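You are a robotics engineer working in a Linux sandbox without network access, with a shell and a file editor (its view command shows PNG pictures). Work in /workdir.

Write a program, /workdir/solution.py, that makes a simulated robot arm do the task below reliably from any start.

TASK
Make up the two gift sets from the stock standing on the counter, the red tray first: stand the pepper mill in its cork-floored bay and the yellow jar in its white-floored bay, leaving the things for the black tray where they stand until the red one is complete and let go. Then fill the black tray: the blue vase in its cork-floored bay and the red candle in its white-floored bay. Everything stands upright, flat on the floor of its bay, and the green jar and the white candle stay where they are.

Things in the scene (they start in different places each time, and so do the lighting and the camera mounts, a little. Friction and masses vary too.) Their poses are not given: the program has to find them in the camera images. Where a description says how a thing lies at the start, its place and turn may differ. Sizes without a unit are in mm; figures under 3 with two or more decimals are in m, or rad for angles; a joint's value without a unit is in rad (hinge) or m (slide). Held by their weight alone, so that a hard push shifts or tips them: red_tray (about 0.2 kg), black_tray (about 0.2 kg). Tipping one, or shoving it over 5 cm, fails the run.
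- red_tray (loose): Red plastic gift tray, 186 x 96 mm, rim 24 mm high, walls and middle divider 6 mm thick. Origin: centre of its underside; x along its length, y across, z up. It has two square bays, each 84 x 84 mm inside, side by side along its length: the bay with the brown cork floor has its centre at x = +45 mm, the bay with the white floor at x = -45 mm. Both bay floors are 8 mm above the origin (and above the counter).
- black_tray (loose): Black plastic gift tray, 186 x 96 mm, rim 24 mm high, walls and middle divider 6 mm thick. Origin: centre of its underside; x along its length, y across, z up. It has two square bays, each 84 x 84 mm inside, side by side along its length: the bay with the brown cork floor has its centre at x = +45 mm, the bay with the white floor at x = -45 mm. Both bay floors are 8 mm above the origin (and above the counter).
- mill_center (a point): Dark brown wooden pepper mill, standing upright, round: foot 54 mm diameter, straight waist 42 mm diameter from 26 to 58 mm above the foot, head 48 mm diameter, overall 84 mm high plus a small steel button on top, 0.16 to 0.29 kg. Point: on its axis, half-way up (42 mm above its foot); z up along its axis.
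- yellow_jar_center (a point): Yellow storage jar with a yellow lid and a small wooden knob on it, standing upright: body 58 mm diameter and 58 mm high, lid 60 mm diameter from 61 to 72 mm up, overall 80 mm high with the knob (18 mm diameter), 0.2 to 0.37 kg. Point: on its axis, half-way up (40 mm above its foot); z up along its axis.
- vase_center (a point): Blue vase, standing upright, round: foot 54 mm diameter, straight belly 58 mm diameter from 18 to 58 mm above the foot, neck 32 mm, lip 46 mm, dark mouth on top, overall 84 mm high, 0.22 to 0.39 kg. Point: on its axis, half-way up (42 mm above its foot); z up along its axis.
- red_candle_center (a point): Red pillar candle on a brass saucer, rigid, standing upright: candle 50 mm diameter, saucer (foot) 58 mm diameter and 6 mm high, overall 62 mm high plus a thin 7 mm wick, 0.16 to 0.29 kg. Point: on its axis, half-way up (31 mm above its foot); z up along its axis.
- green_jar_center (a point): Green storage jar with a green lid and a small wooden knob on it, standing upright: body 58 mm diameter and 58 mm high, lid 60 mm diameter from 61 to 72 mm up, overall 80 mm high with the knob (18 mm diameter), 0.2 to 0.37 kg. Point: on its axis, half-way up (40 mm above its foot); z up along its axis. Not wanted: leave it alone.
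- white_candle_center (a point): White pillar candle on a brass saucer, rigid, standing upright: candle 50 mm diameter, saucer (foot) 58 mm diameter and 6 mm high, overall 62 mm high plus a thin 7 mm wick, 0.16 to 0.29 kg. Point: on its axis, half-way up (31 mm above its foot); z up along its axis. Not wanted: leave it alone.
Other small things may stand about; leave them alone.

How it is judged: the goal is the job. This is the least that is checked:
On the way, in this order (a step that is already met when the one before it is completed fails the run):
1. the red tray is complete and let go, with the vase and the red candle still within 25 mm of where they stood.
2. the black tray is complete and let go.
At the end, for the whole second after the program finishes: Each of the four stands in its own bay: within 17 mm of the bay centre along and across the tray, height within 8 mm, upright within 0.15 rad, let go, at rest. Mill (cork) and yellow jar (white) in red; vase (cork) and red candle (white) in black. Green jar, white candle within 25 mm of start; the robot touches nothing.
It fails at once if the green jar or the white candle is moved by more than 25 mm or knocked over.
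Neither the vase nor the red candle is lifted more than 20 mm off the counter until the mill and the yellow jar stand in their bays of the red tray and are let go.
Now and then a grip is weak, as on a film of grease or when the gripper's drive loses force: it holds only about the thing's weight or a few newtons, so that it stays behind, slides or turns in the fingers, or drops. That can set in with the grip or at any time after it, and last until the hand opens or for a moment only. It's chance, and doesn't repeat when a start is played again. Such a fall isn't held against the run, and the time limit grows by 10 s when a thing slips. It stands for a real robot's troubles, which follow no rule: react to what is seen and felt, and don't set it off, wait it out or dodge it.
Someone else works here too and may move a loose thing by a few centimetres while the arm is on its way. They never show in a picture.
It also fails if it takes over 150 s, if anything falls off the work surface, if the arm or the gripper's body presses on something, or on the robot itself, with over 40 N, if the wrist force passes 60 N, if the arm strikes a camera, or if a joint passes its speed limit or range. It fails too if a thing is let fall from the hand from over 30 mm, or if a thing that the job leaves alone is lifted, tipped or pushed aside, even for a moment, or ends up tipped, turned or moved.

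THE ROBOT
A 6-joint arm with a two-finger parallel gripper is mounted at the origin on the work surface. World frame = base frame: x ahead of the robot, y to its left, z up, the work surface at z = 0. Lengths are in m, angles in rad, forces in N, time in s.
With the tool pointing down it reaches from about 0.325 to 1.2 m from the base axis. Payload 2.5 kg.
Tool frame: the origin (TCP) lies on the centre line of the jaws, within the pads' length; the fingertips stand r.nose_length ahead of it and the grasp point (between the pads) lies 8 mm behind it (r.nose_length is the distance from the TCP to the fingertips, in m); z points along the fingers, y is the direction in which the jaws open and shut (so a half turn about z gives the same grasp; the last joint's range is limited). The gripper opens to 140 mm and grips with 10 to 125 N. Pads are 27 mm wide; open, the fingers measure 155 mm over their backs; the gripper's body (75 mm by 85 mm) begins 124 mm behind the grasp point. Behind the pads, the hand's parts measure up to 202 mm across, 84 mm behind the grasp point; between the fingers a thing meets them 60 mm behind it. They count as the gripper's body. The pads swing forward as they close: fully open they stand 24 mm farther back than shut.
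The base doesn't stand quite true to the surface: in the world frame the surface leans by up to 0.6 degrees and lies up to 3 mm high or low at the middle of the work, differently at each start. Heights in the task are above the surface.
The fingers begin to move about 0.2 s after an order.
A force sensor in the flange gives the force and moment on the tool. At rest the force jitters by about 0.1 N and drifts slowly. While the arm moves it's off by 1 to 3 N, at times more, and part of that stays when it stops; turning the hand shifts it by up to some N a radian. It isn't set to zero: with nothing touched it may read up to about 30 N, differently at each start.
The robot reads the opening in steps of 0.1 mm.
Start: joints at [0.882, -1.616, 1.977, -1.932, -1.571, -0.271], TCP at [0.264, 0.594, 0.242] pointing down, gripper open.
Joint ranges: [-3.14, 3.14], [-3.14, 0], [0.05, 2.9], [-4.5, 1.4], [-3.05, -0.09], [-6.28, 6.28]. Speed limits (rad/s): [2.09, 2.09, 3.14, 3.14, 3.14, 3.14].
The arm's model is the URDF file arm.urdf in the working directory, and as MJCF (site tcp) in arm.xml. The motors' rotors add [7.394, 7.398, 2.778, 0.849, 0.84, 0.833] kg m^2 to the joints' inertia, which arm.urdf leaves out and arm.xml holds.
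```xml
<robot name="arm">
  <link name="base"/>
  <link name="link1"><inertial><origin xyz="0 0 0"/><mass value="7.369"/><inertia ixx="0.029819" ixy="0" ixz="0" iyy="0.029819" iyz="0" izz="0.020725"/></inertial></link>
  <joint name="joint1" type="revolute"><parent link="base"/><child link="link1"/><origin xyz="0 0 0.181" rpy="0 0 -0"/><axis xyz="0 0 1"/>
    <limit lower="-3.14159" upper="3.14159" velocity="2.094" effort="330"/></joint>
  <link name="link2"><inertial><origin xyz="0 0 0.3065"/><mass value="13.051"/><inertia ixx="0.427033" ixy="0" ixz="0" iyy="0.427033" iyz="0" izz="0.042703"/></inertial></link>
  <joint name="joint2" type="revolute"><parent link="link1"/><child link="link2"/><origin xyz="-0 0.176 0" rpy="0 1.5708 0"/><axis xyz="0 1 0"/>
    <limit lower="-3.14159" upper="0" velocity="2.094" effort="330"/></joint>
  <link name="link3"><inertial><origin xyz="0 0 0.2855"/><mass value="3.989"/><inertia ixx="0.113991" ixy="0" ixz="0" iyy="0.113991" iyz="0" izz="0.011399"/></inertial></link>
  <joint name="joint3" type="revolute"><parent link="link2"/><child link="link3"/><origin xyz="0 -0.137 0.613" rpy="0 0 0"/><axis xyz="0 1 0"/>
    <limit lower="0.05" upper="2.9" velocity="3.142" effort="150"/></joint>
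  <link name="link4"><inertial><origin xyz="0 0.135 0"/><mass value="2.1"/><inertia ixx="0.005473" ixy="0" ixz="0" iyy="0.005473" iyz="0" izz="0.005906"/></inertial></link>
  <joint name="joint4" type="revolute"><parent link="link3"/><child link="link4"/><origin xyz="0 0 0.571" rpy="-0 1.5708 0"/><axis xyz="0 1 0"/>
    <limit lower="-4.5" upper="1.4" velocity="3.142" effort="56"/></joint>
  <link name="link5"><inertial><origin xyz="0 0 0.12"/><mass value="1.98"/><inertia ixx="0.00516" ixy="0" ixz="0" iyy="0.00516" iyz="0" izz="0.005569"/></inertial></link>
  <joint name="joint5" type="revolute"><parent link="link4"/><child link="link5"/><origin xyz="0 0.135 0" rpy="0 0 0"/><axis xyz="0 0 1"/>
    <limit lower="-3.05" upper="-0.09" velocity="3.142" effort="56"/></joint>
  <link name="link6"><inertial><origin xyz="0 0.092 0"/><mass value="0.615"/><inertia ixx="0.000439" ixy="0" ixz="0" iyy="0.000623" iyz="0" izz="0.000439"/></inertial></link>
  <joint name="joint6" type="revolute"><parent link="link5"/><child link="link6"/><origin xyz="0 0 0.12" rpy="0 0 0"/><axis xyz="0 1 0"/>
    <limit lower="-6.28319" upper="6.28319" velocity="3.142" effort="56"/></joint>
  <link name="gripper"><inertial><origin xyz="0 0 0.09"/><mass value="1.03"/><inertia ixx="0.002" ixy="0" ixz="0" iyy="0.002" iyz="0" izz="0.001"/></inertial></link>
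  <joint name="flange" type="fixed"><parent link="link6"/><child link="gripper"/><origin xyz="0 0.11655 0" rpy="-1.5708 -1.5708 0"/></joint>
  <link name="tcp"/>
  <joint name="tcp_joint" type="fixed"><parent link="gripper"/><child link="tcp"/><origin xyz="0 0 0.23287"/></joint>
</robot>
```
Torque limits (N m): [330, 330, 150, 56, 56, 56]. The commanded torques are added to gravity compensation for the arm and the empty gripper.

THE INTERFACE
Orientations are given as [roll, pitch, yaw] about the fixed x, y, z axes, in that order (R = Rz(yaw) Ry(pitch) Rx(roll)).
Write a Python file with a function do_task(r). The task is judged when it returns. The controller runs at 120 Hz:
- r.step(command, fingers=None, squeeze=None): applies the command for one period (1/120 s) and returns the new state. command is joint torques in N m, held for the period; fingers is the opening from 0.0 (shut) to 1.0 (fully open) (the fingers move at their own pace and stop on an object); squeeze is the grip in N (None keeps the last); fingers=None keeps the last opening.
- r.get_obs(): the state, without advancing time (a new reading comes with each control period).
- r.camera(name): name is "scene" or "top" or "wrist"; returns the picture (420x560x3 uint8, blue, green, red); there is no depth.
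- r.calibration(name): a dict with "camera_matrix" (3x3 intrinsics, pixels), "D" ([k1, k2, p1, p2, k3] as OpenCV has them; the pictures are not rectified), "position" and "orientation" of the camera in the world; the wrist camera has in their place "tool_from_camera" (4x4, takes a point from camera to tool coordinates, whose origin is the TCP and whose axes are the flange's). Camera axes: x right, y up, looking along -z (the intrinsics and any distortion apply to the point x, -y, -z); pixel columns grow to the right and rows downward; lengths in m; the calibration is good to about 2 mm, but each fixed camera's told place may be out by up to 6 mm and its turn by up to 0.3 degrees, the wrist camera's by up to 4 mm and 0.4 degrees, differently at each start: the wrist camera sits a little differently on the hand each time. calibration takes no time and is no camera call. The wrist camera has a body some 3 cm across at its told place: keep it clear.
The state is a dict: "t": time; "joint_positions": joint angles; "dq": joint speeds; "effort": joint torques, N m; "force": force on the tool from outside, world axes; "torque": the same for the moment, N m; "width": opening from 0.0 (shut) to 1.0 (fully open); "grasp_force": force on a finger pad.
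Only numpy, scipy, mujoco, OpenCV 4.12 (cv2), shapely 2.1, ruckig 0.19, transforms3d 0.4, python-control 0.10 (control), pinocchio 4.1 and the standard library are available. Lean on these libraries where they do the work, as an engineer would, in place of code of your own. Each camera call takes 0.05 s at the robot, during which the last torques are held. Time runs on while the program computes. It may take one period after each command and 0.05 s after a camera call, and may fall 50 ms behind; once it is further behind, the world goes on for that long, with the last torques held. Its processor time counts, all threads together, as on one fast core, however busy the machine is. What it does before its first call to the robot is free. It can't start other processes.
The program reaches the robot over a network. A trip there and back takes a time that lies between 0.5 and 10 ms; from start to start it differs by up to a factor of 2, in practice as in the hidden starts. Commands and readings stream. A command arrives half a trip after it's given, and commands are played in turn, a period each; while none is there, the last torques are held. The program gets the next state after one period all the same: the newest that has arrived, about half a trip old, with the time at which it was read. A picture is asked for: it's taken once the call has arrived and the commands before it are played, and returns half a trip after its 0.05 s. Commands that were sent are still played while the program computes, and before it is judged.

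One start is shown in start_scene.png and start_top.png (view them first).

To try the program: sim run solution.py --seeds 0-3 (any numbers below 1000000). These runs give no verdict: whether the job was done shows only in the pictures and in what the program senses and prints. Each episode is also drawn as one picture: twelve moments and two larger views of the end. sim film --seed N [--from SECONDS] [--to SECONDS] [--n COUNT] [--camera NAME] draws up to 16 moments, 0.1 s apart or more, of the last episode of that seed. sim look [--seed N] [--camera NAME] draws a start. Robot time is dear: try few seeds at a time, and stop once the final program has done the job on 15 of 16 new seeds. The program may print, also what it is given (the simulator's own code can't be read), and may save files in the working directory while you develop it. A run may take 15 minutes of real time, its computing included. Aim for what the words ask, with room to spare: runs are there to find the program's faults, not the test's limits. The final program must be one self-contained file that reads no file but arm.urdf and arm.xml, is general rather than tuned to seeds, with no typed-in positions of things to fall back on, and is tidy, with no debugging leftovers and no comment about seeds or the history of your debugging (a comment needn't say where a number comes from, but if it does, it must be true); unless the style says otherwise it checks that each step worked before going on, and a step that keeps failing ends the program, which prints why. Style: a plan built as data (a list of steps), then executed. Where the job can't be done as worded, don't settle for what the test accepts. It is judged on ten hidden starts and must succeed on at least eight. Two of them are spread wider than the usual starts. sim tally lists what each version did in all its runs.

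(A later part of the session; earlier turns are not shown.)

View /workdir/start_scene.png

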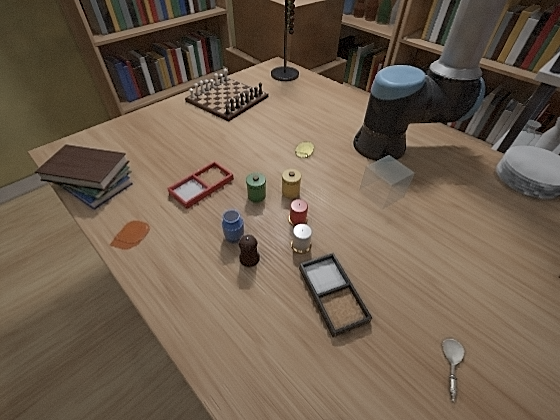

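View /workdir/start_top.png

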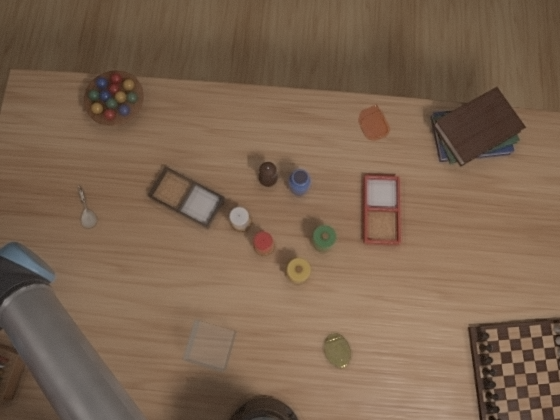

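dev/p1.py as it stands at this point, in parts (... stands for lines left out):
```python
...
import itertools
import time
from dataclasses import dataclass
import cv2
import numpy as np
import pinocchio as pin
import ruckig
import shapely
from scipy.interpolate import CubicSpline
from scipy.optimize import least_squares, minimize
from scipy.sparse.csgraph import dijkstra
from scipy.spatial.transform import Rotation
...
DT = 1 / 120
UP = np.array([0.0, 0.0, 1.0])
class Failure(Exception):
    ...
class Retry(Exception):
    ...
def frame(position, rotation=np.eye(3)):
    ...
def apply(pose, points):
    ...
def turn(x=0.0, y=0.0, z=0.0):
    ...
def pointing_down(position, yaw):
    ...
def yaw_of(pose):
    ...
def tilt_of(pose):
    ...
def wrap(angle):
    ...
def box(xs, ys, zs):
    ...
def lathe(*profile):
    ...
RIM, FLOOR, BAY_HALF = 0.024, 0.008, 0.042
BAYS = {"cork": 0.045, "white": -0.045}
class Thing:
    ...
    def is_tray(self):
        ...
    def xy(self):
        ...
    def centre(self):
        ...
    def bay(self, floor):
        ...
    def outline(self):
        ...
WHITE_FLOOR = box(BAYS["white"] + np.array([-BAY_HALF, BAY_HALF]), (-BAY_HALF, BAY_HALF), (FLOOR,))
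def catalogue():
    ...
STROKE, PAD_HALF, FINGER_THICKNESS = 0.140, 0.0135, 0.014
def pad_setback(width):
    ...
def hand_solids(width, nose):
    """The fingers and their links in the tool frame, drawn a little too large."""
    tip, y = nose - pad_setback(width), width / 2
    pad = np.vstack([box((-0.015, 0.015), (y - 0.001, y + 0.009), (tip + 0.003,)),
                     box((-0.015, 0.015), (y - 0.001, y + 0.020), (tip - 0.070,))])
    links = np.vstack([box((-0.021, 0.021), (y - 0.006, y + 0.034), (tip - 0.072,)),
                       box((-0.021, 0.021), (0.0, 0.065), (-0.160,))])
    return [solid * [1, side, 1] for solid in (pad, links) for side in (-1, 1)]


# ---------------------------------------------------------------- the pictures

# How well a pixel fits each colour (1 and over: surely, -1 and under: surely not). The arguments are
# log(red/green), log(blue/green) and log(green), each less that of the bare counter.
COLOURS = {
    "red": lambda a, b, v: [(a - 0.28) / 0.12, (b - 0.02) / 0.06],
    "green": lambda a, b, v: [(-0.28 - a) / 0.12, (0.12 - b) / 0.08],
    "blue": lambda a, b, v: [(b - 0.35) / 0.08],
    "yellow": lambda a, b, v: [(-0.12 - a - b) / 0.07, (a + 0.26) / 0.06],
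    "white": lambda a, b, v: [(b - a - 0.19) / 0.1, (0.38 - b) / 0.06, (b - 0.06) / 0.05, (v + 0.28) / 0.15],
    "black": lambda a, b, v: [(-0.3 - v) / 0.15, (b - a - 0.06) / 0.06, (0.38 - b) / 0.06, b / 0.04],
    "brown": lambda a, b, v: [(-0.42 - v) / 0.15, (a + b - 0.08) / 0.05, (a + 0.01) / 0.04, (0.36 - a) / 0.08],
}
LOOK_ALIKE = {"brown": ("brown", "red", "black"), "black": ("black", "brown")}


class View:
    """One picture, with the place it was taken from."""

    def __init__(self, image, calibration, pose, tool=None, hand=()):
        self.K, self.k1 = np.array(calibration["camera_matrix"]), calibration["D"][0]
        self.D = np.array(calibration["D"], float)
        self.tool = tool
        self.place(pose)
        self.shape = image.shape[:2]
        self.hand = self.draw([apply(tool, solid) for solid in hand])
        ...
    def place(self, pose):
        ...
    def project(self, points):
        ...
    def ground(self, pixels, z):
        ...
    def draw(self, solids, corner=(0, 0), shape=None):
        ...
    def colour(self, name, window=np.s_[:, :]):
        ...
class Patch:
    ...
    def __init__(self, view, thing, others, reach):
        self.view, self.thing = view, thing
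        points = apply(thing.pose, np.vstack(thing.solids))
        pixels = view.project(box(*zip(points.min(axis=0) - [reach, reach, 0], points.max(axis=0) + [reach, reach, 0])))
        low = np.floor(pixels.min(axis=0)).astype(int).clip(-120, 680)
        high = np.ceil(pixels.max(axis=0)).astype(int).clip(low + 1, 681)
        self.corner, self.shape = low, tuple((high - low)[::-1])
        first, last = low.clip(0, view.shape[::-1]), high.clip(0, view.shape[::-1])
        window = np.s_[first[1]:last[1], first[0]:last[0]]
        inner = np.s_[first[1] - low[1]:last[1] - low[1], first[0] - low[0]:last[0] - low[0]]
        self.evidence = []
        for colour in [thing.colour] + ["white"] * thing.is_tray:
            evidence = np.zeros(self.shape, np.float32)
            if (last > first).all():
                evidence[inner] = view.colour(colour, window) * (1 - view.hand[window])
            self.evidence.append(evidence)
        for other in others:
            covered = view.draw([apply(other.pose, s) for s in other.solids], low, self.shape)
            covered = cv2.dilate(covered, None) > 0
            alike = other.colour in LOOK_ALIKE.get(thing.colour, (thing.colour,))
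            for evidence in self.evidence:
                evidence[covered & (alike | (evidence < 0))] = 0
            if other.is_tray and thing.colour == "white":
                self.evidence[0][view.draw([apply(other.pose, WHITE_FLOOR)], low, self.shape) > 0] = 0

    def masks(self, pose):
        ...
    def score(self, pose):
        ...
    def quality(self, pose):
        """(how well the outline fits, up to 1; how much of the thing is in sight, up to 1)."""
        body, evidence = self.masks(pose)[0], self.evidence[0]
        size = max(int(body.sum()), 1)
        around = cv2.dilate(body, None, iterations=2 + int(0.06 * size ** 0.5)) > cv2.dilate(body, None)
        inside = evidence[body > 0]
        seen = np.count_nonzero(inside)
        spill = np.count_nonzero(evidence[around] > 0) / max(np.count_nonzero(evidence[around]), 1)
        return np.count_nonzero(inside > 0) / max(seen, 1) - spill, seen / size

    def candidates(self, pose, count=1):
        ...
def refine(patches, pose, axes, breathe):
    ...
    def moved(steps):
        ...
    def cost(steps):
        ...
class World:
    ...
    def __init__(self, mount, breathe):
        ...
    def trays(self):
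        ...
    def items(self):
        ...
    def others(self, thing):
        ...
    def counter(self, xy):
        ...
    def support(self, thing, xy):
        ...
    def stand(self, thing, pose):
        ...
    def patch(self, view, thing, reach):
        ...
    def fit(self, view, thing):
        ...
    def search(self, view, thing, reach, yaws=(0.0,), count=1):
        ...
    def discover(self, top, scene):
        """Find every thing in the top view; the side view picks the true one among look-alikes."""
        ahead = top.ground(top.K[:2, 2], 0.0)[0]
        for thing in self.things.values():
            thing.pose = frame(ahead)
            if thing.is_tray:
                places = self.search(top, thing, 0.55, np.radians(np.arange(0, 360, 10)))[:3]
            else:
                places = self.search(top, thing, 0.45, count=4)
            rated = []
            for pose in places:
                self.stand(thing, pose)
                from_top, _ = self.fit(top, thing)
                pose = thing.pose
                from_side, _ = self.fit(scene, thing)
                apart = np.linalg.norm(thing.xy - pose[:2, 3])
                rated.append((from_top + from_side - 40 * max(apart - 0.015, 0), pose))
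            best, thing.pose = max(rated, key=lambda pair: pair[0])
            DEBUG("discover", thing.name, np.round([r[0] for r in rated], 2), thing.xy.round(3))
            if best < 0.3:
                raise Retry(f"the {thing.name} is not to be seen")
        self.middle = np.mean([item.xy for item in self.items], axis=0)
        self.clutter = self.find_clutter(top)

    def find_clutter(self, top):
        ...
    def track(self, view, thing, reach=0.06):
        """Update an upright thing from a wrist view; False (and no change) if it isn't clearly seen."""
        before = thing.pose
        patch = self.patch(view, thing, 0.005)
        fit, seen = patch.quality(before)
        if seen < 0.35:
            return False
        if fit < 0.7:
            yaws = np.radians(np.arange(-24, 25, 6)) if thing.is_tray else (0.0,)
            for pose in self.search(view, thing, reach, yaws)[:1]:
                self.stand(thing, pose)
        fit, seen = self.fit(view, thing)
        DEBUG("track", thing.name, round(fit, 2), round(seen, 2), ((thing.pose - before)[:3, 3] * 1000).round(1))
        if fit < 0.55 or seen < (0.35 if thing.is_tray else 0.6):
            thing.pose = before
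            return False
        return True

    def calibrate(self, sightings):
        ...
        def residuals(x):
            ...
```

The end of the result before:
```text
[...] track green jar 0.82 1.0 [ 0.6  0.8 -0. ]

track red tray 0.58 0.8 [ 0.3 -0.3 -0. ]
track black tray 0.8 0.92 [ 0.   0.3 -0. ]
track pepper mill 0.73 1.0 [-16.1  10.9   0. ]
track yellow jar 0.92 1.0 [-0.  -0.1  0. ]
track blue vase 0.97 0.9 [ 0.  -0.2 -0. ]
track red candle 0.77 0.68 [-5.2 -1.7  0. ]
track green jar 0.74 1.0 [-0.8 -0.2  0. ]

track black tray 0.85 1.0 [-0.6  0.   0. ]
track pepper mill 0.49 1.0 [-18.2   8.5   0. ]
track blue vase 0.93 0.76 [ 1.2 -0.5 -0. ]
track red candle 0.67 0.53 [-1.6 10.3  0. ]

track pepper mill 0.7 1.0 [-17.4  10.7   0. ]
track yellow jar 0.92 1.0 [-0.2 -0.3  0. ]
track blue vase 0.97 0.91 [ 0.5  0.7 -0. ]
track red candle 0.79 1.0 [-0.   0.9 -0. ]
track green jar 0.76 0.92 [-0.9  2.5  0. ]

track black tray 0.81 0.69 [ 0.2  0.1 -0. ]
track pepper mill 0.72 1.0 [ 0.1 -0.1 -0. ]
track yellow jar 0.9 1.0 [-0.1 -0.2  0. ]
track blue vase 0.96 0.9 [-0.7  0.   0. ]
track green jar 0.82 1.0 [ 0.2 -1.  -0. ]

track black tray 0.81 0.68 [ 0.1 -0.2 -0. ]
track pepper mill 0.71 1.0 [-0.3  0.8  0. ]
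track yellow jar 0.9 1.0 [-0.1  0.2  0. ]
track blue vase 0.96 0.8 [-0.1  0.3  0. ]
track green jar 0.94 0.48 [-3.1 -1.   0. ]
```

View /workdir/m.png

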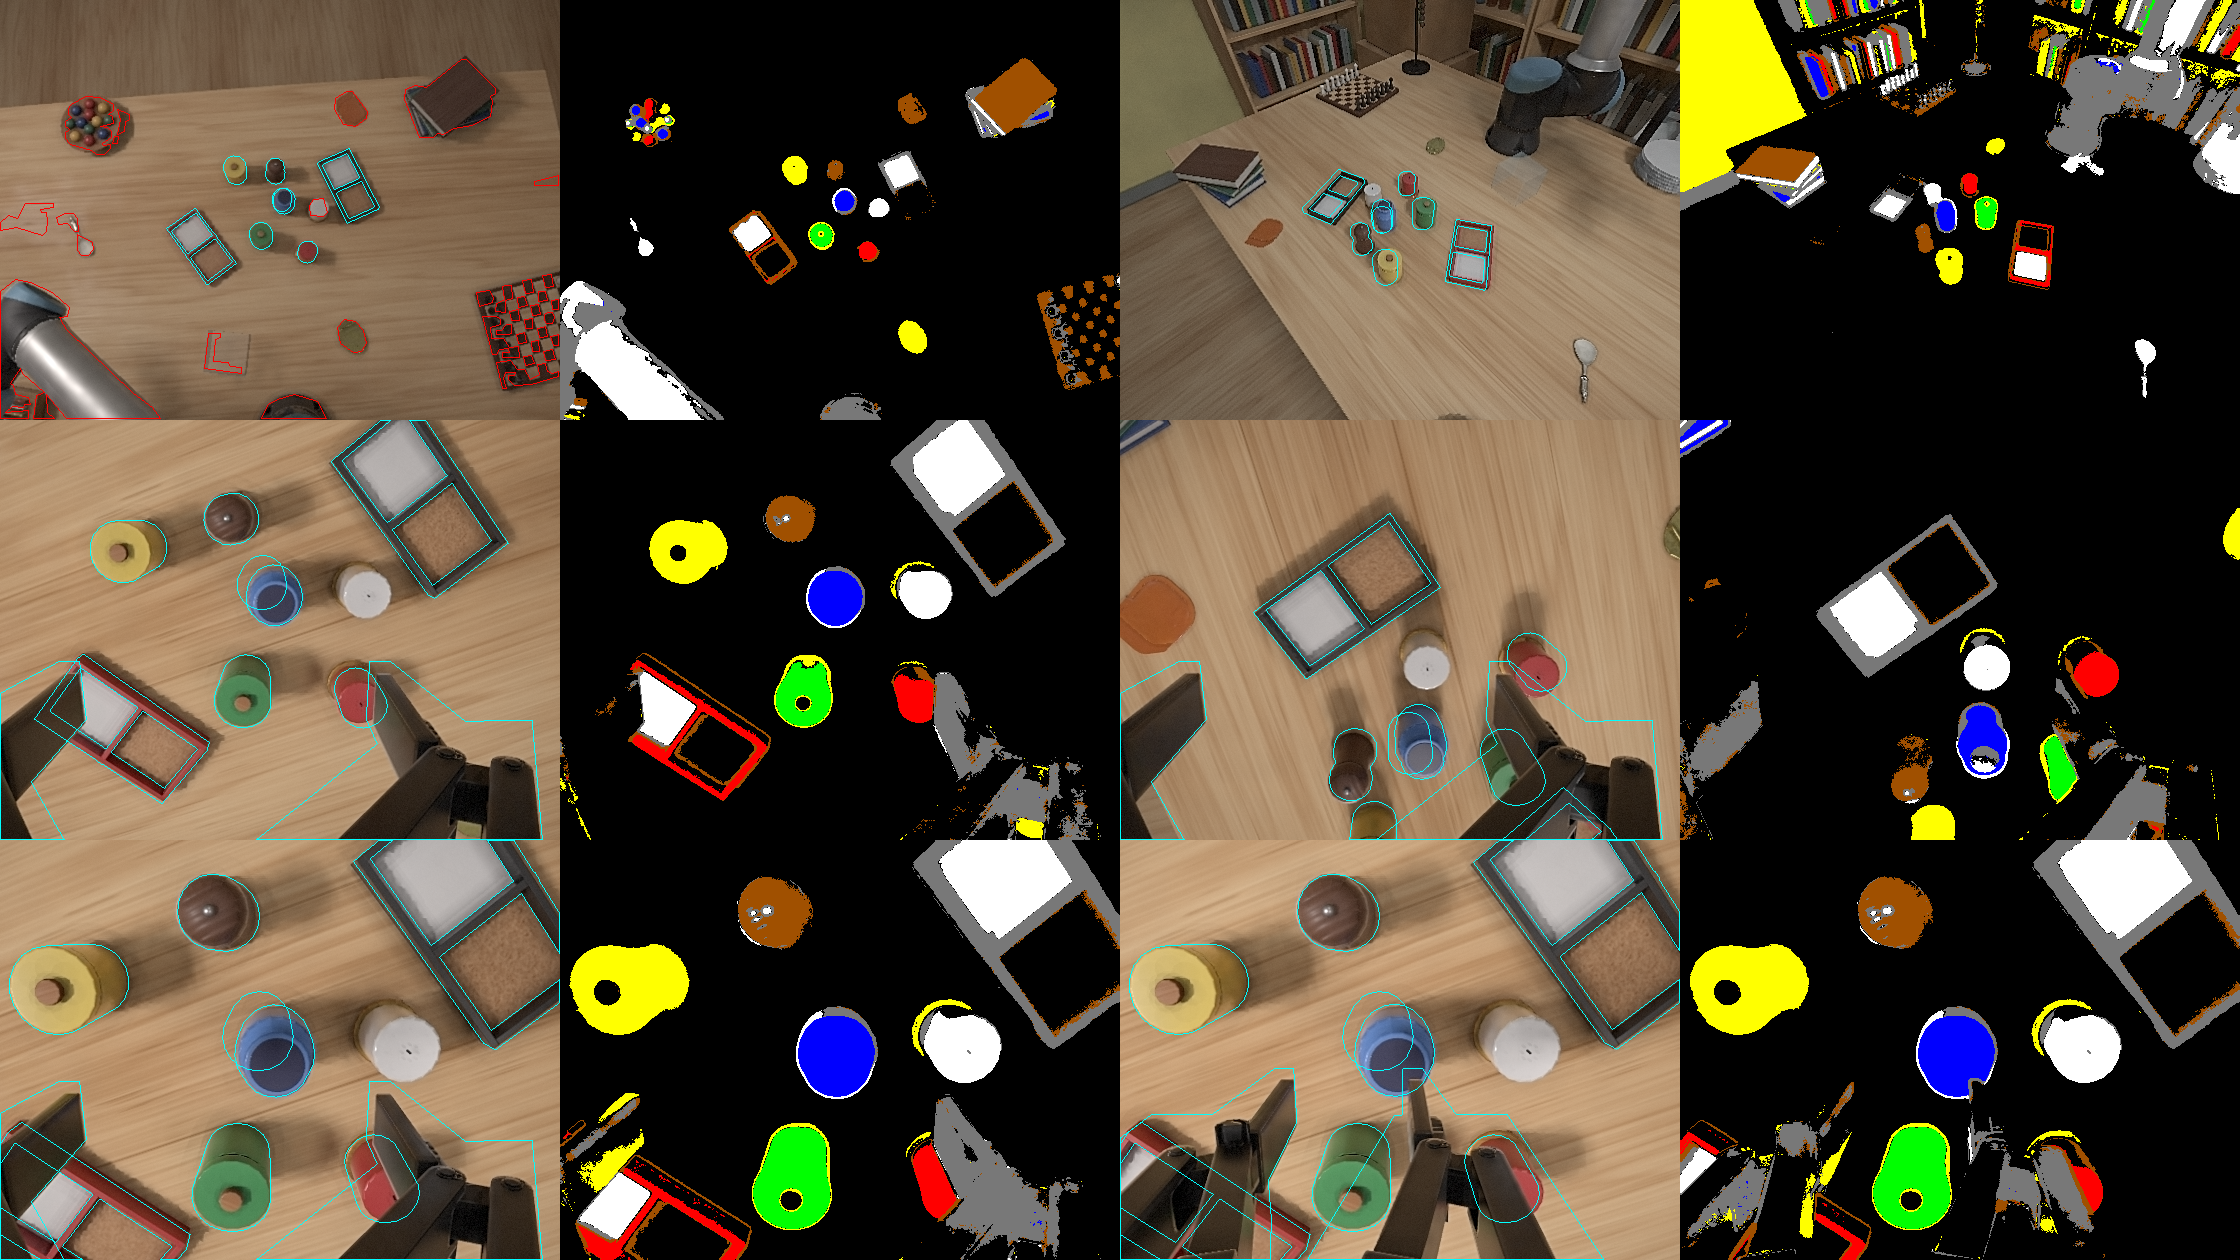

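```bash
cd /workdir; python3 - <<'EOF'
s=open('dev/p1.py').read()
i=s.index('COLOURS = {'); j=s.index('class View')
s=s[:i]+'''COLOURS = {
    "red": lambda a, b, v: [(a - 0.16) / 0.12, (a + b - 0.17) / 0.2],
    "green": lambda a, b, v: [(-0.16 - a) / 0.14, (0.1 - b) / 0.08],
    "blue": lambda a, b, v: [(b - 0.25) / 0.2],
    "yellow": lambda a, b, v: [(-0.11 - a - b) / 0.08, (a + 0.26) / 0.06],
    "white": lambda a, b, v: [(b - a - 0.15) / 0.13, (0.38 - b) / 0.06, (b - 0.04) / 0.06, (v + 0.3) / 0.15],
    "black": lambda a, b, v: [(-0.25 - v) / 0.15, (b - a - 0.13 - 0.15 * v) / 0.08, (0.4 - b) / 0.06,
                              (b + 0.03) / 0.05],
    "brown": lambda a, b, v: [(-0.38 - v) / 0.15, (a + b - 0.13 - 0.11 * v) / 0.06, (a + 0.02) / 0.04,
                              (0.36 - a) / 0.08],
}
LOOK_ALIKE = {"brown": ("red", "black"), "red": ("red", "brown"), "black": ("brown", "blue"),
              "yellow": ("green",), "white": ("blue", "black"), "blue": ("black", "white")}


'''+s[j:]
s=s.replace("LOOK_ALIKE.get(thing.colour, (thing.colour,))","LOOK_ALIKE.get(thing.colour, ())")
s=s.replace('''                from_top, _ = self.fit(top, thing)''','''                from_top = np.prod(self.fit(top, thing))''').replace('''from_side, _ = self.fit(scene, thing)''','''from_side = np.prod(self.fit(scene, thing))''')
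s=s.replace("(0.35 if thing.is_tray else 0.6)","(0.3 if thing.is_tray else 0.7)")
s=s.replace("box((-0.021, 0.021), (0.0, 0.065), (-0.160,))","box((-0.021, 0.021), (0.012, 0.065), (-0.160,))")
s=s.replace("spill = np.count_nonzero(evidence[around] > 0)","spill = np.count_nonzero(evidence[around] > 0.5)")
s=s.replace("return np.count_nonzero(inside > 0) / max(seen, 1) - spill","return (inside + 0.5).clip(0, 1)[inside != 0].sum() / max(seen, 1) - spill")
open('dev/p1.py','w').write(s)
EOF
cat > dev/p2.py <<'EOF'


# ---------------------------------------------------------------- the arm

class Arm:
    """Computed-torque control along straight tool paths."""

    BANDWIDTH = 15.0
    JOINT_SPEED = np.array([1.2, 1.2, 1.6, 1.6, 1.6, 2.0])
    JOINT_ACCELERATION = 4.0
    SQUEEZE = 50.0

    def __init__(self, robot, keep_clear):
        self.robot, self.keep_clear = robot, np.array(keep_clear)
        self.model = pin.buildModelFromUrdf("arm.urdf")
        self.model.gravity.setZero()
        self.model.armature[:] = [7.394, 7.398, 2.778, 0.849, 0.84, 0.833]
        self.data = self.model.createData()
        self.tcp = self.model.getFrameId("tcp")
        self.state = robot.get_obs()
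        self.q_set = np.array(self.state["joint_positions"])
        self.force = np.array(self.state["force"])
        self.integral = np.zeros(6)
        self.opening = STROKE
        self.path = None            # joint angles as a spline of the progress from 0 to 1
        self.timing, self.began = None, 0.0
        self.clock, self.behind = time.process_time(), 0.0

    @property
    def time(self):
        return self.state["t"]

    @property
    def width(self):
        return self.state["width"] * STROKE

    @property
    def pose(self):
        return self.forward(np.array(self.state["joint_positions"]))

    def forward(self, q):
        pin.framesForwardKinematics(self.model, self.data, q)
        return self.data.oMf[self.tcp].homogeneous.copy()

    def inverse(self, pose, q):
        for _ in range(15):
            now = self.forward(q)
            error = np.r_[pose[:3, 3] - now[:3, 3], pin.log3(pose[:3, :3] @ now[:3, :3].T)]
            if np.abs(error).max() < 1e-9:
                break
            jacobian = pin.computeFrameJacobian(self.model, self.data, q, self.tcp, pin.LOCAL_WORLD_ALIGNED)
            q = q + np.linalg.solve(jacobian, error)
        else:
            raise Retry("the place is out of reach")
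        if (q < self.model.lowerPositionLimit + 0.05).any() or (q > self.model.upperPositionLimit - 0.05).any():
            raise Retry("a joint would leave its range")
        joints = np.array([joint.translation for joint in self.data.oMi])
        if np.linalg.norm(joints[:, None] - self.keep_clear, axis=2).min() < 0.11:
            raise Retry("the arm would come too near a camera")
        return q

    def progress(self):
        return [value[0] for value in self.timing.at_time(min(self.time - self.began, self.timing.duration))]

    def tick(self):
        """One control period."""
        dq_set = ddq_set = np.zeros(6)
        if self.path is not None:
            s, ds, dds = self.progress()
            self.q_set, slope = self.path(s), self.path(s, 1)
            dq_set, ddq_set = slope * ds, slope * dds + self.path(s, 2) * ds * ds
            if self.time - self.began >= self.timing.duration:
                self.path = None
        q, dq, w = np.array(self.state["joint_positions"]), np.array(self.state["dq"]), self.BANDWIDTH
        self.integral += (self.q_set - q) * DT
        ddq = ddq_set + w * w * (self.q_set - q) + 1.8 * w * (dq_set - dq) + 0.2 * w ** 3 * self.integral
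        torque = pin.rnea(self.model, self.data, q, dq_set, ddq) + 0.72 * self.model.armature * dq_set
        self.behind = np.clip(self.behind + time.process_time() - self.clock - DT, 0.0, 0.05)
        self.state = self.robot.step(np.clip(torque, -self.model.effortLimit, self.model.effortLimit),
                                     fingers=self.opening / STROKE, squeeze=self.SQUEEZE)
        self.clock = time.process_time()
        self.force = self.force + 0.4 * (self.state["force"] - self.force)

    def breathe(self):
        """Keep the controller running during a long computation."""
        while self.behind + time.process_time() - self.clock > 0.7 * DT:
            self.tick()

    def wait(self, seconds):
        until = self.time + seconds
        while self.time < until:
            self.tick()

    def retime(self, request):
        self.timing, self.began = ruckig.Trajectory(1), self.time
        ruckig.Ruckig(1).calculate(request, self.timing)

    def move(self, goal, speed=0.45, acceleration=1.2, watch=None):
        """Go straight to the goal. If watch() has something to report, stop short and return that."""
        start = self.forward(self.q_set)
        shift, relative = goal[:3, 3] - start[:3, 3], goal[:3, :3] @ start[:3, :3].T
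        spin = np.arctan2(relative[1, 0] - relative[0, 1], relative[0, 0] + relative[1, 1])
        if abs(self.q_set[5] - spin) > 4.5 and abs(spin) > 1.0:
            spin -= np.sign(spin) * 2 * np.pi
        lean = pin.log3(turn(z=-spin) @ relative)
        knots, angles = np.linspace(0, 1, 17), [self.q_set]
        for s in knots[1:]:
            pose = frame(start[:3, 3] + s * shift, turn(z=s * spin) @ turn(*s * lean) @ start[:3, :3])
            angles.append(self.inverse(pose, angles[-1]))
            self.breathe()
        path = CubicSpline(knots, angles)
        slope, length = np.abs(path(knots, 1)).max(axis=0) + 1e-4, np.linalg.norm(shift) + 1e-4
        request = ruckig.InputParameter(1)
        request.target_position = [1.0]
        request.max_velocity = [min(speed / length, (self.JOINT_SPEED / slope).min())]
        request.max_acceleration = [min(acceleration / length, self.JOINT_ACCELERATION / slope.max())]
        request.max_jerk = [8 * request.max_acceleration[0]]
        self.retime(request)
        self.path, report = path, None
        while self.path is not None:
            self.tick()
            if watch and not report and (report := watch()) and self.path is not None:
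                request.current_position, request.current_velocity, request.current_acceleration = (
                    [value] for value in self.progress())
                request.control_interface = ruckig.ControlInterface.Velocity
                request.max_acceleration = [min(2.0 / length, 2 * self.JOINT_ACCELERATION / slope.max())]
                request.max_jerk = [25 * request.max_acceleration[0]]
                self.retime(request)
        return report

    def shift(self, offset, **how):
        return self.move(frame(offset) @ self.forward(self.q_set), **how)

    def touch(self, limit):
        """A watch that reports when the force on the hand has changed by more than limit."""
        rest = self.force
        return lambda: "the hand met something" if np.linalg.norm(self.force - rest) > limit else None

    def relax(self):
        """Stop pressing on whatever the hand has met."""
        self.move(self.pose, speed=0.03)

    def fingers(self, opening):
        """Set the opening and wait until the fingers stand still."""
        self.opening = opening
        self.wait(0.3)
        for _ in range(25):
            before = self.width
            self.wait(0.08)
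            if abs(self.width - before) < 0.00025:
                break


# ---------------------------------------------------------------- grasps and routes

TIP_HEIGHT = 0.030       # fingertips above the foot of the thing they hold
CARRY_HEIGHT = 0.037     # a carried foot above the counter: just over the rims, so that a fall is short
HOP_HEIGHT = 0.112       # the same where it has to pass over other things
HOVER_HEIGHT = 0.135     # the empty hand's TCP above the counter
FINGER_GAP = 0.009       # room between each pad and the thing, with the hand open


def footprint(xy, yaw, width):
    """What the fingers and the space between them cover of the counter."""
    half = width / 2 + FINGER_THICKNESS
    corners = box((-PAD_HALF, PAD_HALF), (-half, half), (0,)) @ turn(z=yaw).T
    return shapely.multipoints(corners[:, :2] + xy[:2]).convex_hull


def plan_route(world, item, start, goal, yaw):
    """The safest way to carry the item, as (cost, [(xy, must pass over things), ...]).

    It keeps beside the standing things and off the rims, so that the item would land on bare counter.
    """
    load = footprint(np.zeros(2), yaw, item.grip).union(shapely.Point(0, 0).buffer(item.radius, 3)).convex_hull
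    load, ends = shapely.get_coordinates(load), shapely.multipoints([start, goal])
    blocked, tight = [world.clutter.buffer(0.06, 1).difference(ends.buffer(0.04))], []
    for other in world.items:
        if other is not item:
            touching = shapely.multipoints((shapely.get_coordinates(other.outline())[:, None] + load).reshape(-1, 2))
            touching = touching.convex_hull
            blocked.append(touching.buffer(min(0.010, touching.distance(ends) - 0.001), 2))
            tight.append(touching.buffer(0.022, 2))
    rims = shapely.union_all([tray.outline().buffer(item.radius + 0.003, 2) for tray in world.trays])
    blocked, tight = shapely.union_all(blocked), shapely.union_all(tight)
    world.breathe()

    around = np.linspace(0, 2 * np.pi, 12, endpoint=False)
    ring = np.c_[np.cos(around), np.sin(around)]
    corners = [shapely.get_coordinates(zone.buffer(0.008, 1).simplify(0.012)) for zone in (tight, rims)]
    nodes = np.vstack(corners + [start + 0.09 * ring, start + 0.17 * ring, goal + 0.1 * ring])
    shapely.prepare(blocked)
    nodes = nodes[~shapely.intersects_xy(blocked, *nodes.T) & ~shapely.intersects_xy(rims, *nodes.T)
                  & (np.hypot(*nodes.T) > 0.34)]
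    nodes = np.vstack([start, goal, nodes])
    i, j = np.triu_indices(len(nodes), 1)
    hop = shapely.intersects(blocked, shapely.linestrings(np.stack([nodes[i], nodes[j]], axis=1)))
    world.breathe()
    length = np.linalg.norm(nodes[i] - nodes[j], axis=1)
    samples = nodes[i] + np.linspace(0.025, 0.975, 20)[:, None, None] * (nodes[j] - nodes[i])
    rate = 1.0 + 3.0 * hop
    for zone, penalty in ((rims, 5.0), (tight, 2.0)):
        shapely.prepare(zone)
        rate = rate + penalty * shapely.intersects_xy(zone, samples[..., 0], samples[..., 1]).mean(axis=0)
        world.breathe()
    costs, hops = np.zeros((2, len(nodes), len(nodes)))
    costs[i, j], hops[i, j] = 0.08 + 1.0 * hop + rate * length, hop
    total, towards = dijkstra(costs, directed=False, indices=1, return_predecessors=True)
    legs, at = [], 0
    while at != 1:
        legs.append((nodes[towards[at]], bool(hops[at, towards[at]] or hops[towards[at], at])))
        at = towards[at]
    return total[0], legs


def finger_room(world, item, xy, yaw, width):
    """The gap between the fingers and the nearest other thing; rims lie below the tips and count less."""
    fingers = footprint(xy, yaw, width)
    return min(fingers.distance(other.outline()) + 0.014 * other.is_tray for other in world.others(item))


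def plan_grasp(world, item, tray, floor):
    """The hand's yaw and opening for the whole transfer: room at both ends and a good route between."""
    goal = tray.bay(floor)[:2]
    options = []
    for yaw in np.radians(np.arange(0, 180, 10)):
        world.breathe()
        width = item.grip + 2 * FINGER_GAP
        room = np.array([finger_room(world, item, xy, yaw, width) for xy in (item.xy, goal)])
        options.append((8 * np.exp(-room / 0.005).sum(), yaw, room[0]))
    options.sort()
    _, yaw, room = min((crowding + plan_route(world, item, item.xy, goal, yaw)[0], yaw, room)
                       for crowding, yaw, room in options[:8] if crowding < options[0][0] + 1.5)
    # The camera sits on the tool's +x side: turn that side towards the tray.
    ahead = (tray.xy - goal) / BAYS["cork"] + 0.6 * (goal - item.xy) / (np.linalg.norm(goal - item.xy) + 1e-6)
    if ahead @ [np.cos(yaw), np.sin(yaw)] < 0:
        yaw -= np.pi
    gap = FINGER_GAP if room > 0.005 else 0.005
    DEBUG("grasp", item.name, "yaw", round(yaw, 2), "room", round(room, 4))
    if finger_room(world, item, item.xy, yaw, item.grip + 2 * gap) <= 0:
        raise Retry(f"there is no room for the fingers beside the {item.name}")
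    return yaw, item.grip + 2 * gap


# ---------------------------------------------------------------- the job

class Grip:
    """A thing in the hand, and the watch that is kept on it."""

    def __init__(self, job, item):
        self.job, self.arm, self.item = job, job.arm, item
        self.width, self.pressure = self.arm.width, self.arm.state["grasp_force"]
        view = job.wrist_view()
        job.world.track(view, item)
        self.in_hand = np.linalg.inv(view.tool) @ item.pose
        self.seen_at = self.sighting(view)
        self.looked = self.arm.time

    def sighting(self, view):
        """Where the thing appears to be in the tool frame; a slide shows as a shift along x."""
        self.item.pose = view.tool @ self.in_hand
        _, pose = self.job.world.patch(view, self.item, 0.025).candidates(self.item.pose)[0]
        return apply(np.linalg.inv(view.tool), pose[:3, 3])

    def trouble(self, look=False):
        if abs(self.arm.width - self.width) > 0.0025:
            return f"the {self.item.name} slipped: the fingers closed further"
        if look or self.arm.time > self.looked + 0.3:
            moved = np.linalg.norm(self.sighting(self.job.wrist_view()) - self.seen_at)
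            self.looked = self.arm.time
            DEBUG("held", round(moved * 1000, 1), round(self.arm.width * 1000, 1), round(self.arm.state["grasp_force"], 1), self.arm.force.round(1))
            if moved > 0.0035:
                return f"the {self.item.name} moved in the fingers"
        return None

    def foot(self):
        return apply(self.arm.forward(self.arm.q_set), self.in_hand[:3, 3] * [1, 0, 1])

    def move(self, foot, speed=0.16):
        """Bring the thing's foot to this point; returns what went wrong, if anything."""
        touch = self.arm.touch(12.0)
        return self.arm.shift(foot - self.foot(), speed=speed, acceleration=0.5,
                              watch=lambda: touch() or self.trouble())


class Job:
    TRIES = 6

    def __init__(self, robot):
        self.robot = robot
        self.cameras = {name: robot.calibration(name) for name in ("top", "scene", "wrist")}
        self.arm = Arm(robot, [self.cameras[name]["position"] for name in ("top", "scene")])
        self.world = World(self.cameras["wrist"]["tool_from_camera"], self.arm.breathe)
        self.things = self.world.things

    # -- looking

    def fixed_view(self, name):
        camera = self.cameras[name]
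        pose = frame(camera["position"], Rotation.from_euler("xyz", camera["orientation"]).as_matrix())
        return View(self.robot.camera(name), camera, pose)

    def wrist_view(self):
        tool, hand = self.arm.pose, hand_solids(self.arm.width, self.robot.nose_length)
        view = View(self.robot.camera("wrist"), self.cameras["wrist"], tool @ self.world.mount, tool, hand)
        self.arm.tick()
        return view

    def look(self, held=None):
        """Update everything the wrist camera sees; returns the view and the things seen."""
        self.arm.wait(0.15)
        view = self.wrist_view()
        if held:
            held.item.pose = view.tool @ held.in_hand
        return view, [thing for thing in self.things.values()
                      if not (held and thing is held.item) and self.world.track(view, thing)]

    def hover(self, xy, yaw, height=HOVER_HEIGHT):
        """Take the empty hand over xy, rising first if it is down among the things."""
        below = self.world.counter(xy) + HOVER_HEIGHT - self.arm.pose[2, 3]
        if below > 0.015:
            self.arm.shift(UP * below, speed=0.15)
        self.arm.move(pointing_down([*xy[:2], self.world.counter(xy) + height], yaw))

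    def inspect(self, thing, yaw, height=HOVER_HEIGHT):
        """Look at a thing with the hand standing back from it."""
        self.hover(thing.xy - 0.025 * turn(z=yaw)[:2, 0], yaw, height)
        return self.look()

    def locate(self, item):
        """Find an item whose place is in doubt."""
        self.arm.opening = STROKE
        for quarter in range(3):
            if item in self.inspect(item, yaw_of(self.arm.pose) + (quarter > 0) * np.pi / 2, 0.17)[1]:
                return
        raise Retry(f"the {item.name} is not to be seen standing")

    def misplacement(self, item, tray, floor):
        return np.abs(apply(np.linalg.inv(tray.pose), item.pose[:3, 3])[:2] - [BAYS[floor], 0]).max()

    # -- handling

    def grasp_height(self, item):
        return item.pose[2, 3] + TIP_HEIGHT + self.robot.nose_length - pad_setback(item.grip)

    def pick(self, item, tray, floor):
        """Close the hand on the item, making sure on the way that everything is still where it was."""
        arm, world = self.arm, self.world
        yaw, arm.opening = plan_grasp(world, item, tray, floor)
        for height in (HOVER_HEIGHT, HOVER_HEIGHT - 0.02):
            before = [other.xy for other in world.items]
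            self.hover(item.xy, yaw, height)
            if item not in self.look()[1]:
                self.locate(item)
                raise Retry(f"the {item.name} was not where it had been")
            if np.abs(np.subtract([other.xy for other in world.items], before)).max() > 0.008:
                raise Retry("something has been moved")
        arm.move(pointing_down([*item.xy, arm.pose[2, 3]], yaw))
        if trouble := arm.move(pointing_down([*item.xy, self.grasp_height(item)], yaw), 0.07, watch=arm.touch(7.0)):
            raise Retry(trouble)
        self.look()
        off = apply(np.linalg.inv(arm.pose), item.pose[:3, 3])[:2]
        DEBUG("off", (off * 1000).round(1))
        if np.abs(off).max() > 0.005:
            raise Retry(f"the {item.name} is not between the fingers")
        opening = arm.opening
        arm.fingers(0.0)
        DEBUG("closed", arm.width, arm.state["grasp_force"])
        if abs(arm.width - item.grip) > 0.008:
            arm.fingers(opening)
            raise Retry(f"the fingers did not close on the {item.name}")
        return Grip(self, item)

    def carry(self, grip, tray, floor):
        """Bring the held item over its bay; returns what went wrong, if anything."""
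        world, item = self.world, grip.item
        if trouble := grip.move(grip.foot() + UP * 0.014, 0.05) or grip.trouble(look=True):
            return trouble
        for _ in range(10):
            here, goal = grip.foot(), tray.bay(floor)[:2]
            if np.linalg.norm(goal - here[:2]) < 0.003:
                return None
            _, legs = plan_route(world, item, here[:2], goal, yaw_of(self.arm.pose))
            DEBUG("route", here.round(3), [(xy.round(3), hop) for xy, hop in legs])
            xy, hop = legs[0]
            height = HOP_HEIGHT if hop else CARRY_HEIGHT
            for point, level in ((here[:2], height), (xy, height), (xy, CARRY_HEIGHT)):
                foot = np.array([*point, world.counter(point) + level])
                if np.linalg.norm(foot - grip.foot()) > 0.002 and (trouble := grip.move(foot)):
                    return trouble
                if point is xy and level == height:
                    self.look(grip)
        return f"the {tray.name} keeps moving"

    def put_down(self, grip, sure):
        """Lower the held item until it stands, and let go. Unless sure of the grip, go slowly all the way."""
        arm, item = self.arm, grip.item
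        foot = grip.foot()
        support = self.world.support(item, foot)
        if sure:
            arm.shift(UP * (support + 0.009 - foot[2]), speed=0.05, watch=arm.touch(7.0))
            arm.wait(0.1)
        met = arm.shift(UP * (support - 0.008 - grip.foot()[2]), speed=0.02 if sure else 0.035, watch=arm.touch(5.0))
        DEBUG("down", met, "height", round((apply(arm.pose, grip.in_hand[:3, 3])[2] - support) * 1000, 1))
        arm.relax()
        self.world.stand(item, frame(grip.foot()))
        yaw = yaw_of(arm.pose)
        roomy = finger_room(self.world, item, item.xy, yaw, item.grip + 2 * FINGER_GAP) > 0.004
        arm.fingers(item.grip + 2 * (FINGER_GAP if roomy else 0.004))
        self.hover(item.xy, yaw)

    # -- the steps of the plan

    def survey(self):
        """Find everything, and calibrate the wrist camera by seeing the same things from several sides."""
        world = self.world
        top = self.fixed_view("top")
        self.arm.tick()
        world.discover(top, self.fixed_view("scene"))
        first, second = sorted(world.trays, key=lambda tray: np.linalg.norm(tray.xy - self.arm.pose[:2, 3]))
        sightings = []

        def look_from(xy, yaw, height):
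            self.hover(xy - 0.025 * turn(z=yaw)[:2, 0], yaw, height)
            view, seen = self.look()
            sightings.extend((view, thing, thing.pose) for thing in seen)

        for stop in ((first.xy, np.pi / 2, 0.16), (world.middle, 0.0, 0.21),
                     (world.middle, -np.pi, 0.21), (second.xy, -np.pi / 2, 0.16)):
            look_from(*stop)
        for thing in self.things.values():
            if all(seen is not thing for _, seen, _ in sightings):
                look_from(thing.xy, yaw_of(self.arm.pose), 0.16)
        world.calibrate(sightings)

    def fill(self, item, tray, floor):
        """Stand the item in its bay."""
        item, tray = self.things[item], self.things[tray]
        if self.misplacement(item, tray, floor) > 0.0135:
            grip = self.pick(item, tray, floor)
            trouble = self.carry(grip, tray, floor)
            DEBUG("carried", trouble)
            self.put_down(grip, sure=not trouble)
            if item not in self.look()[1]:
                self.locate(item)
            DEBUG("placed", item.name, self.misplacement(item, tray, floor))
            if self.misplacement(item, tray, floor) > 0.0135:
                raise Retry(trouble or f"the {item.name} did not come to stand in its bay")

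    def check(self, tray, contents):
        """Look at a filled tray and put right whatever is out of place."""
        _, seen = self.inspect(self.things[tray], yaw_of(self.arm.pose), 0.16)
        for item, floor in contents:
            if self.things[item] not in seen:
                self.locate(self.things[item])
            DEBUG("check", item, self.misplacement(self.things[item], self.things[tray], floor))
            self.fill(item, tray, floor)

    def run(self, plan):
        for step, *arguments in plan:
            for attempt in range(1, self.TRIES + 1):
                try:
                    step(self, *arguments)
                    break
                except Retry as why:
                    print(f"{self.arm.time:.1f} s, {step.__name__}, try {attempt}: {why}")
                    if attempt == self.TRIES:
                        raise Failure(f"{step.__name__} {arguments} keeps failing: {why}") from why


RED_SET = [("pepper mill", "cork"), ("yellow jar", "white")]
BLACK_SET = [("blue vase", "cork"), ("red candle", "white")]

PLAN = [
    (Job.survey,),
    (Job.fill, "pepper mill", "red tray", "cork"),
    (Job.fill, "yellow jar", "red tray", "white"),
    (Job.check, "red tray", RED_SET),
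    (Job.fill, "blue vase", "black tray", "cork"),
    (Job.fill, "red candle", "black tray", "white"),
    (Job.check, "black tray", BLACK_SET),
    (Job.check, "red tray", RED_SET),
]


def do_task(r):
    try:
        Job(r).run(PLAN)
        print("Both gift sets are made up.")
    except Failure as why:
        print(f"Stopped: {why}")
EOF
cat > dev/rec.py <<'EOF'


_do=do_task
LOG=[]
class Rec:
    def __init__(s,r): s.r=r; s.shots=[]; s.st=[]; s.o=r.get_obs(); s.nose_length=r.nose_length
    def get_obs(s): return s.r.get_obs()
    def calibration(s,n): return s.r.calibration(n)
    def step(s,*a,**k):
        s.o=s.r.step(*a,**k); s.st.append((s.o,k)); return s.o
    def camera(s,n):
        im=s.r.camera(n); j=JOB[0]
        s.shots.append((n,im,s.o['t'],j.arm.pose,j.arm.width,{k:t.pose for k,t in j.things.items()},j.world.mount,j.world.plane,j.world.middle)); return im
JOB=[]
_init=Job.__init__
def _i(s,r): JOB.append(s); _init(s,r)
Job.__init__=_i
def DEBUG(*a):
    LOG.append((R.o['t'],)+a)
    if a[0] in('calib','grasp','down','placed','check','off','show') : print(f"{R.o['t']:.1f}",*a)
def do_task(r):
    global R
    import pickle,os,traceback
    R=Rec(r); cal={n:r.calibration(n) for n in('scene','top','wrist')}
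    try: _do(R)
    except Exception: print(traceback.format_exc())
    n=f"data/run_{int(time.time()*1000)%10**8}_{os.getpid()}.pkl"; print(n)
    pickle.dump((cal,R.shots,R.st,LOG),open(n,'wb'))
EOF
cat dev/p1.py dev/p2.py > dev/src.py; OMP_NUM_THREADS=1 python3 dev/t1.py | head -48; cat dev/src.py dev/rec.py > dev/run.py; time sim run dev/run.py --seeds 2
```

```text
0.020270007000000034
discover red tray [1.76 0.95 0.93] [0.501 0.209]
discover black tray [1.17 0.96 0.87] [ 0.64  -0.202]
discover pepper mill [ 1.5  -1.49 -1.33  0.32] [ 0.689 -0.007]
discover yellow jar [ 1.94 -1.24  0.   -1.24] [0.698 0.104]
discover blue vase [1.74 0.   0.   0.38] [ 0.602 -0.022]
discover red candle [1.81 0.   0.   0.  ] [ 0.462 -0.072]
discover green jar [1.77 0.   0.   0.  ] [0.513 0.046]
discover white candle [1.51 0.   0.   0.  ] [ 0.575 -0.112]
0.708129733
track red tray 0.95 1.0 [-7.2 -5.1  0. ]
track yellow jar 0.94 1.0 [-9.1 -5.   0. ]
track blue vase 0.98 0.53 [-9.1 -6.2  0. ]
track red candle 0.96 0.76 [-9.5 -4.   0. ]
track green jar 0.9 1.0 [-9.7 -4.3  0. ]
0.08049301099999995
track red tray 0.95 0.8 [-3.8  2.8  0. ]
track black tray 0.88 0.92 [-12.9  -0.9   0. ]
track pepper mill 0.81 1.0 [-10.2  -4.5   0. ]
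track yellow jar 0.93 1.0 [-4.   2.6  0. ]
track blue vase 0.94 1.0 [-14.8  -2.    0. ]
track red candle 0.93 0.72 [-4.1  2.3  0. ]
track green jar 0.88 1.0 [-4.9  2.8  0. ]
track white candle 0.88 1.0 [-15.3  -1.3   0. ]
0.19811315699999987
track black tray 0.91 1.0 [2.1 5.6 0. ]
track pepper mill 0.78 1.0 [1.  4.1 0. ]
track yellow jar 0.96 0.41 [2.6 4.7 0. ]
track blue vase 0.9 1.0 [3.5 5.5 0. ]
track red candle 0.93 0.63 [4.1 8.  0. ]
track white candle 0.75 1.0 [3.4 6.3 0. ]
0.10826280199999982
track pepper mill 0.83 1.0 [-0.9  3.3  0. ]
track yellow jar 0.93 1.0 [2.1 4.9 0. ]
track blue vase 0.95 1.0 [-0.1 -0.7  0. ]
track red candle 0.88 1.0 [3.6 6.4 0. ]
track green jar 0.86 0.93 [3.1 5.8 0. ]
track white candle 0.95 1.0 [ 0.  -1.1  0. ]
0.040981844999999906
track red tray 0.92 0.45 [-0.2  0.1  0. ]
track black tray 0.89 0.69 [-1.7 -5.2  0. ]
track pepper mill 0.8 1.0 [ 15.8 -15.7   0. ]
track yellow jar 0.9 1.0 [-2.2 -4.8  0. ]
track blue vase 0.92 1.0 [-2.9 -4.3  0. ]
track green jar 0.89 1.0 [-2.6 -5.5  0. ]
track white candle 0.85 1.0 [-3.2 -4.5  0. ]
0.18366350099999984
track black tray 0.88 0.69 [-0.2 -0.1  0. ]
seed 2: stopped at 69.16 s: the program stopped with an error, or used up its computing time (69.16 s)
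  peaks (forces smoothed over 0.04 s; joint_speed as a share of its limit): {'wrist_N': 11.35, 'joint_speed': 0.63}; upsets: ['mill was moved 19 mm at 11.3 s']
  printed:
    Traceback (most recent call last):
      File "/workdir/dev/run.py", line 971, in do_task
        pickle.dump((cal,R.shots,R.st,LOG),open(n,'wb'))
        ~~~~~~~~~~~^^^^^^^^^^^^^^^^^^^^^^^^^^^^^^^^^^^^^
    OSError: [Errno 27] File too large
    10.6 calib [-1.3  2.5  0.4  1.6  2.5  3.5  0.2 -1.3 -1. ] rms 0.51 18
    10.8 grasp pepper mill yaw 0.7 room 0.0356
    12.7 s, fill, try 1: something has been moved
    12.8 grasp pepper mill yaw 0.87 room 0.0411
    16.0 off [-0.1 -0.9]
    22.8 down the hand met something height 1.1
    24.7 placed pepper mill 0.0035948311949373923
    24.8 grasp yellow jar yaw -2.44 room 0.1083
    29.6 off [0.2 0.1]
    34.7 down the hand met something height 0.8
    36.6 placed yellow jar 0.003221749788807224
    37.4 check pepper mill 0.0033536679718428747
    37.4 check yellow jar 0.0030872464720747422
    37.6 grasp blue vase yaw -1.4 room 0.0414
    43.2 off [ 0. -0.]
    50.2 down the hand met something height -1.3
    52.1 placed blue vase 0.0018946965188099824
    52.3 grasp red candle yaw 2.62 room 0.0473
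    56.7 off [ 0.5 -0.5]
    64.7 down the hand met something height 0.0
    66.6 placed red candle 0.0027672277340942686
    67.4 check blue vase 0.0009148080000342534
    67.4 check red candle 0.005934314027812013
    69.2 check pepper mill 0.0013450729056928984
    69.2 check yellow jar 0.004453123594117425
    Both gift sets are made up.
    data/run_14477301_3226.pkl
seed 2 drawn, picture: /workdir/pics/film_2_2.png
1 run

real	1m55.114s
user	0m0.029s
sys	0m0.013s
```

View /workdir/pics/film_2_2.png

```bash
cd /workdir; ls -la data; wc -l dev/*.py; df -h . | tail -1
```

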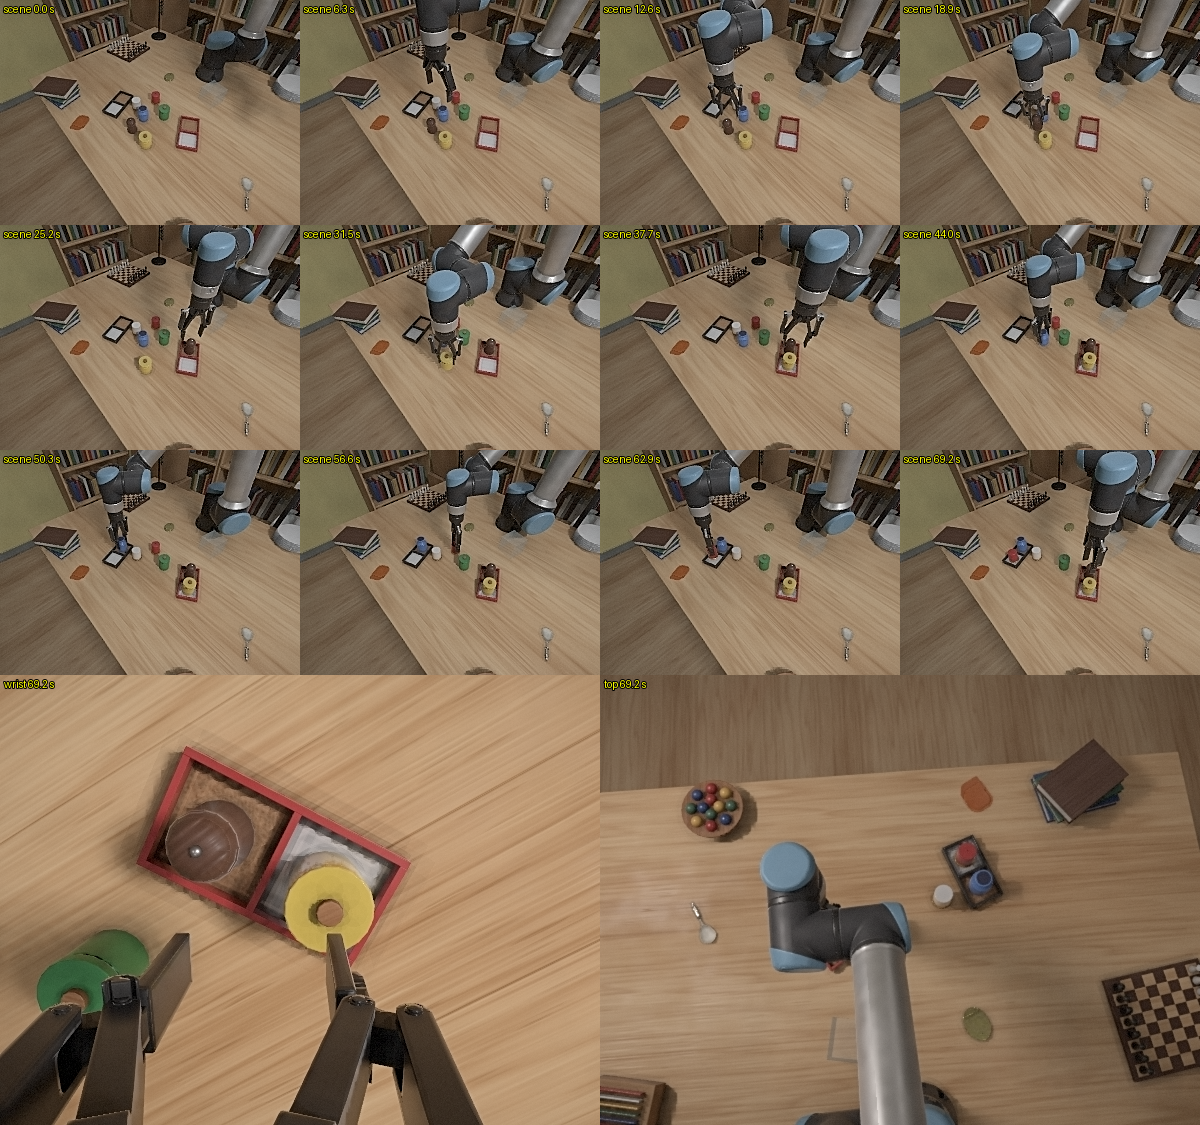

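```text
total 77408
drwxr-xr-x 2 agent agent     4096 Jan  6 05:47 .
drwxr-xr-x 6 agent agent     4096 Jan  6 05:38 ..
-rw-r--r-- 1 agent agent 12146273 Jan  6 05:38 probe0.pkl
-rw-r--r-- 1 agent agent 67108864 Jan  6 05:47 run_14477301_3226.pkl
    23 dev/col.py
   452 dev/p1.py
   491 dev/p2.py
    53 dev/probe.py
    28 dev/rec.py
   971 dev/run.py
   943 dev/src.py
    34 dev/t1.py
    18 dev/v.py
  3013 total
/dev/vda        252G  2.1G   80G   3% /
```

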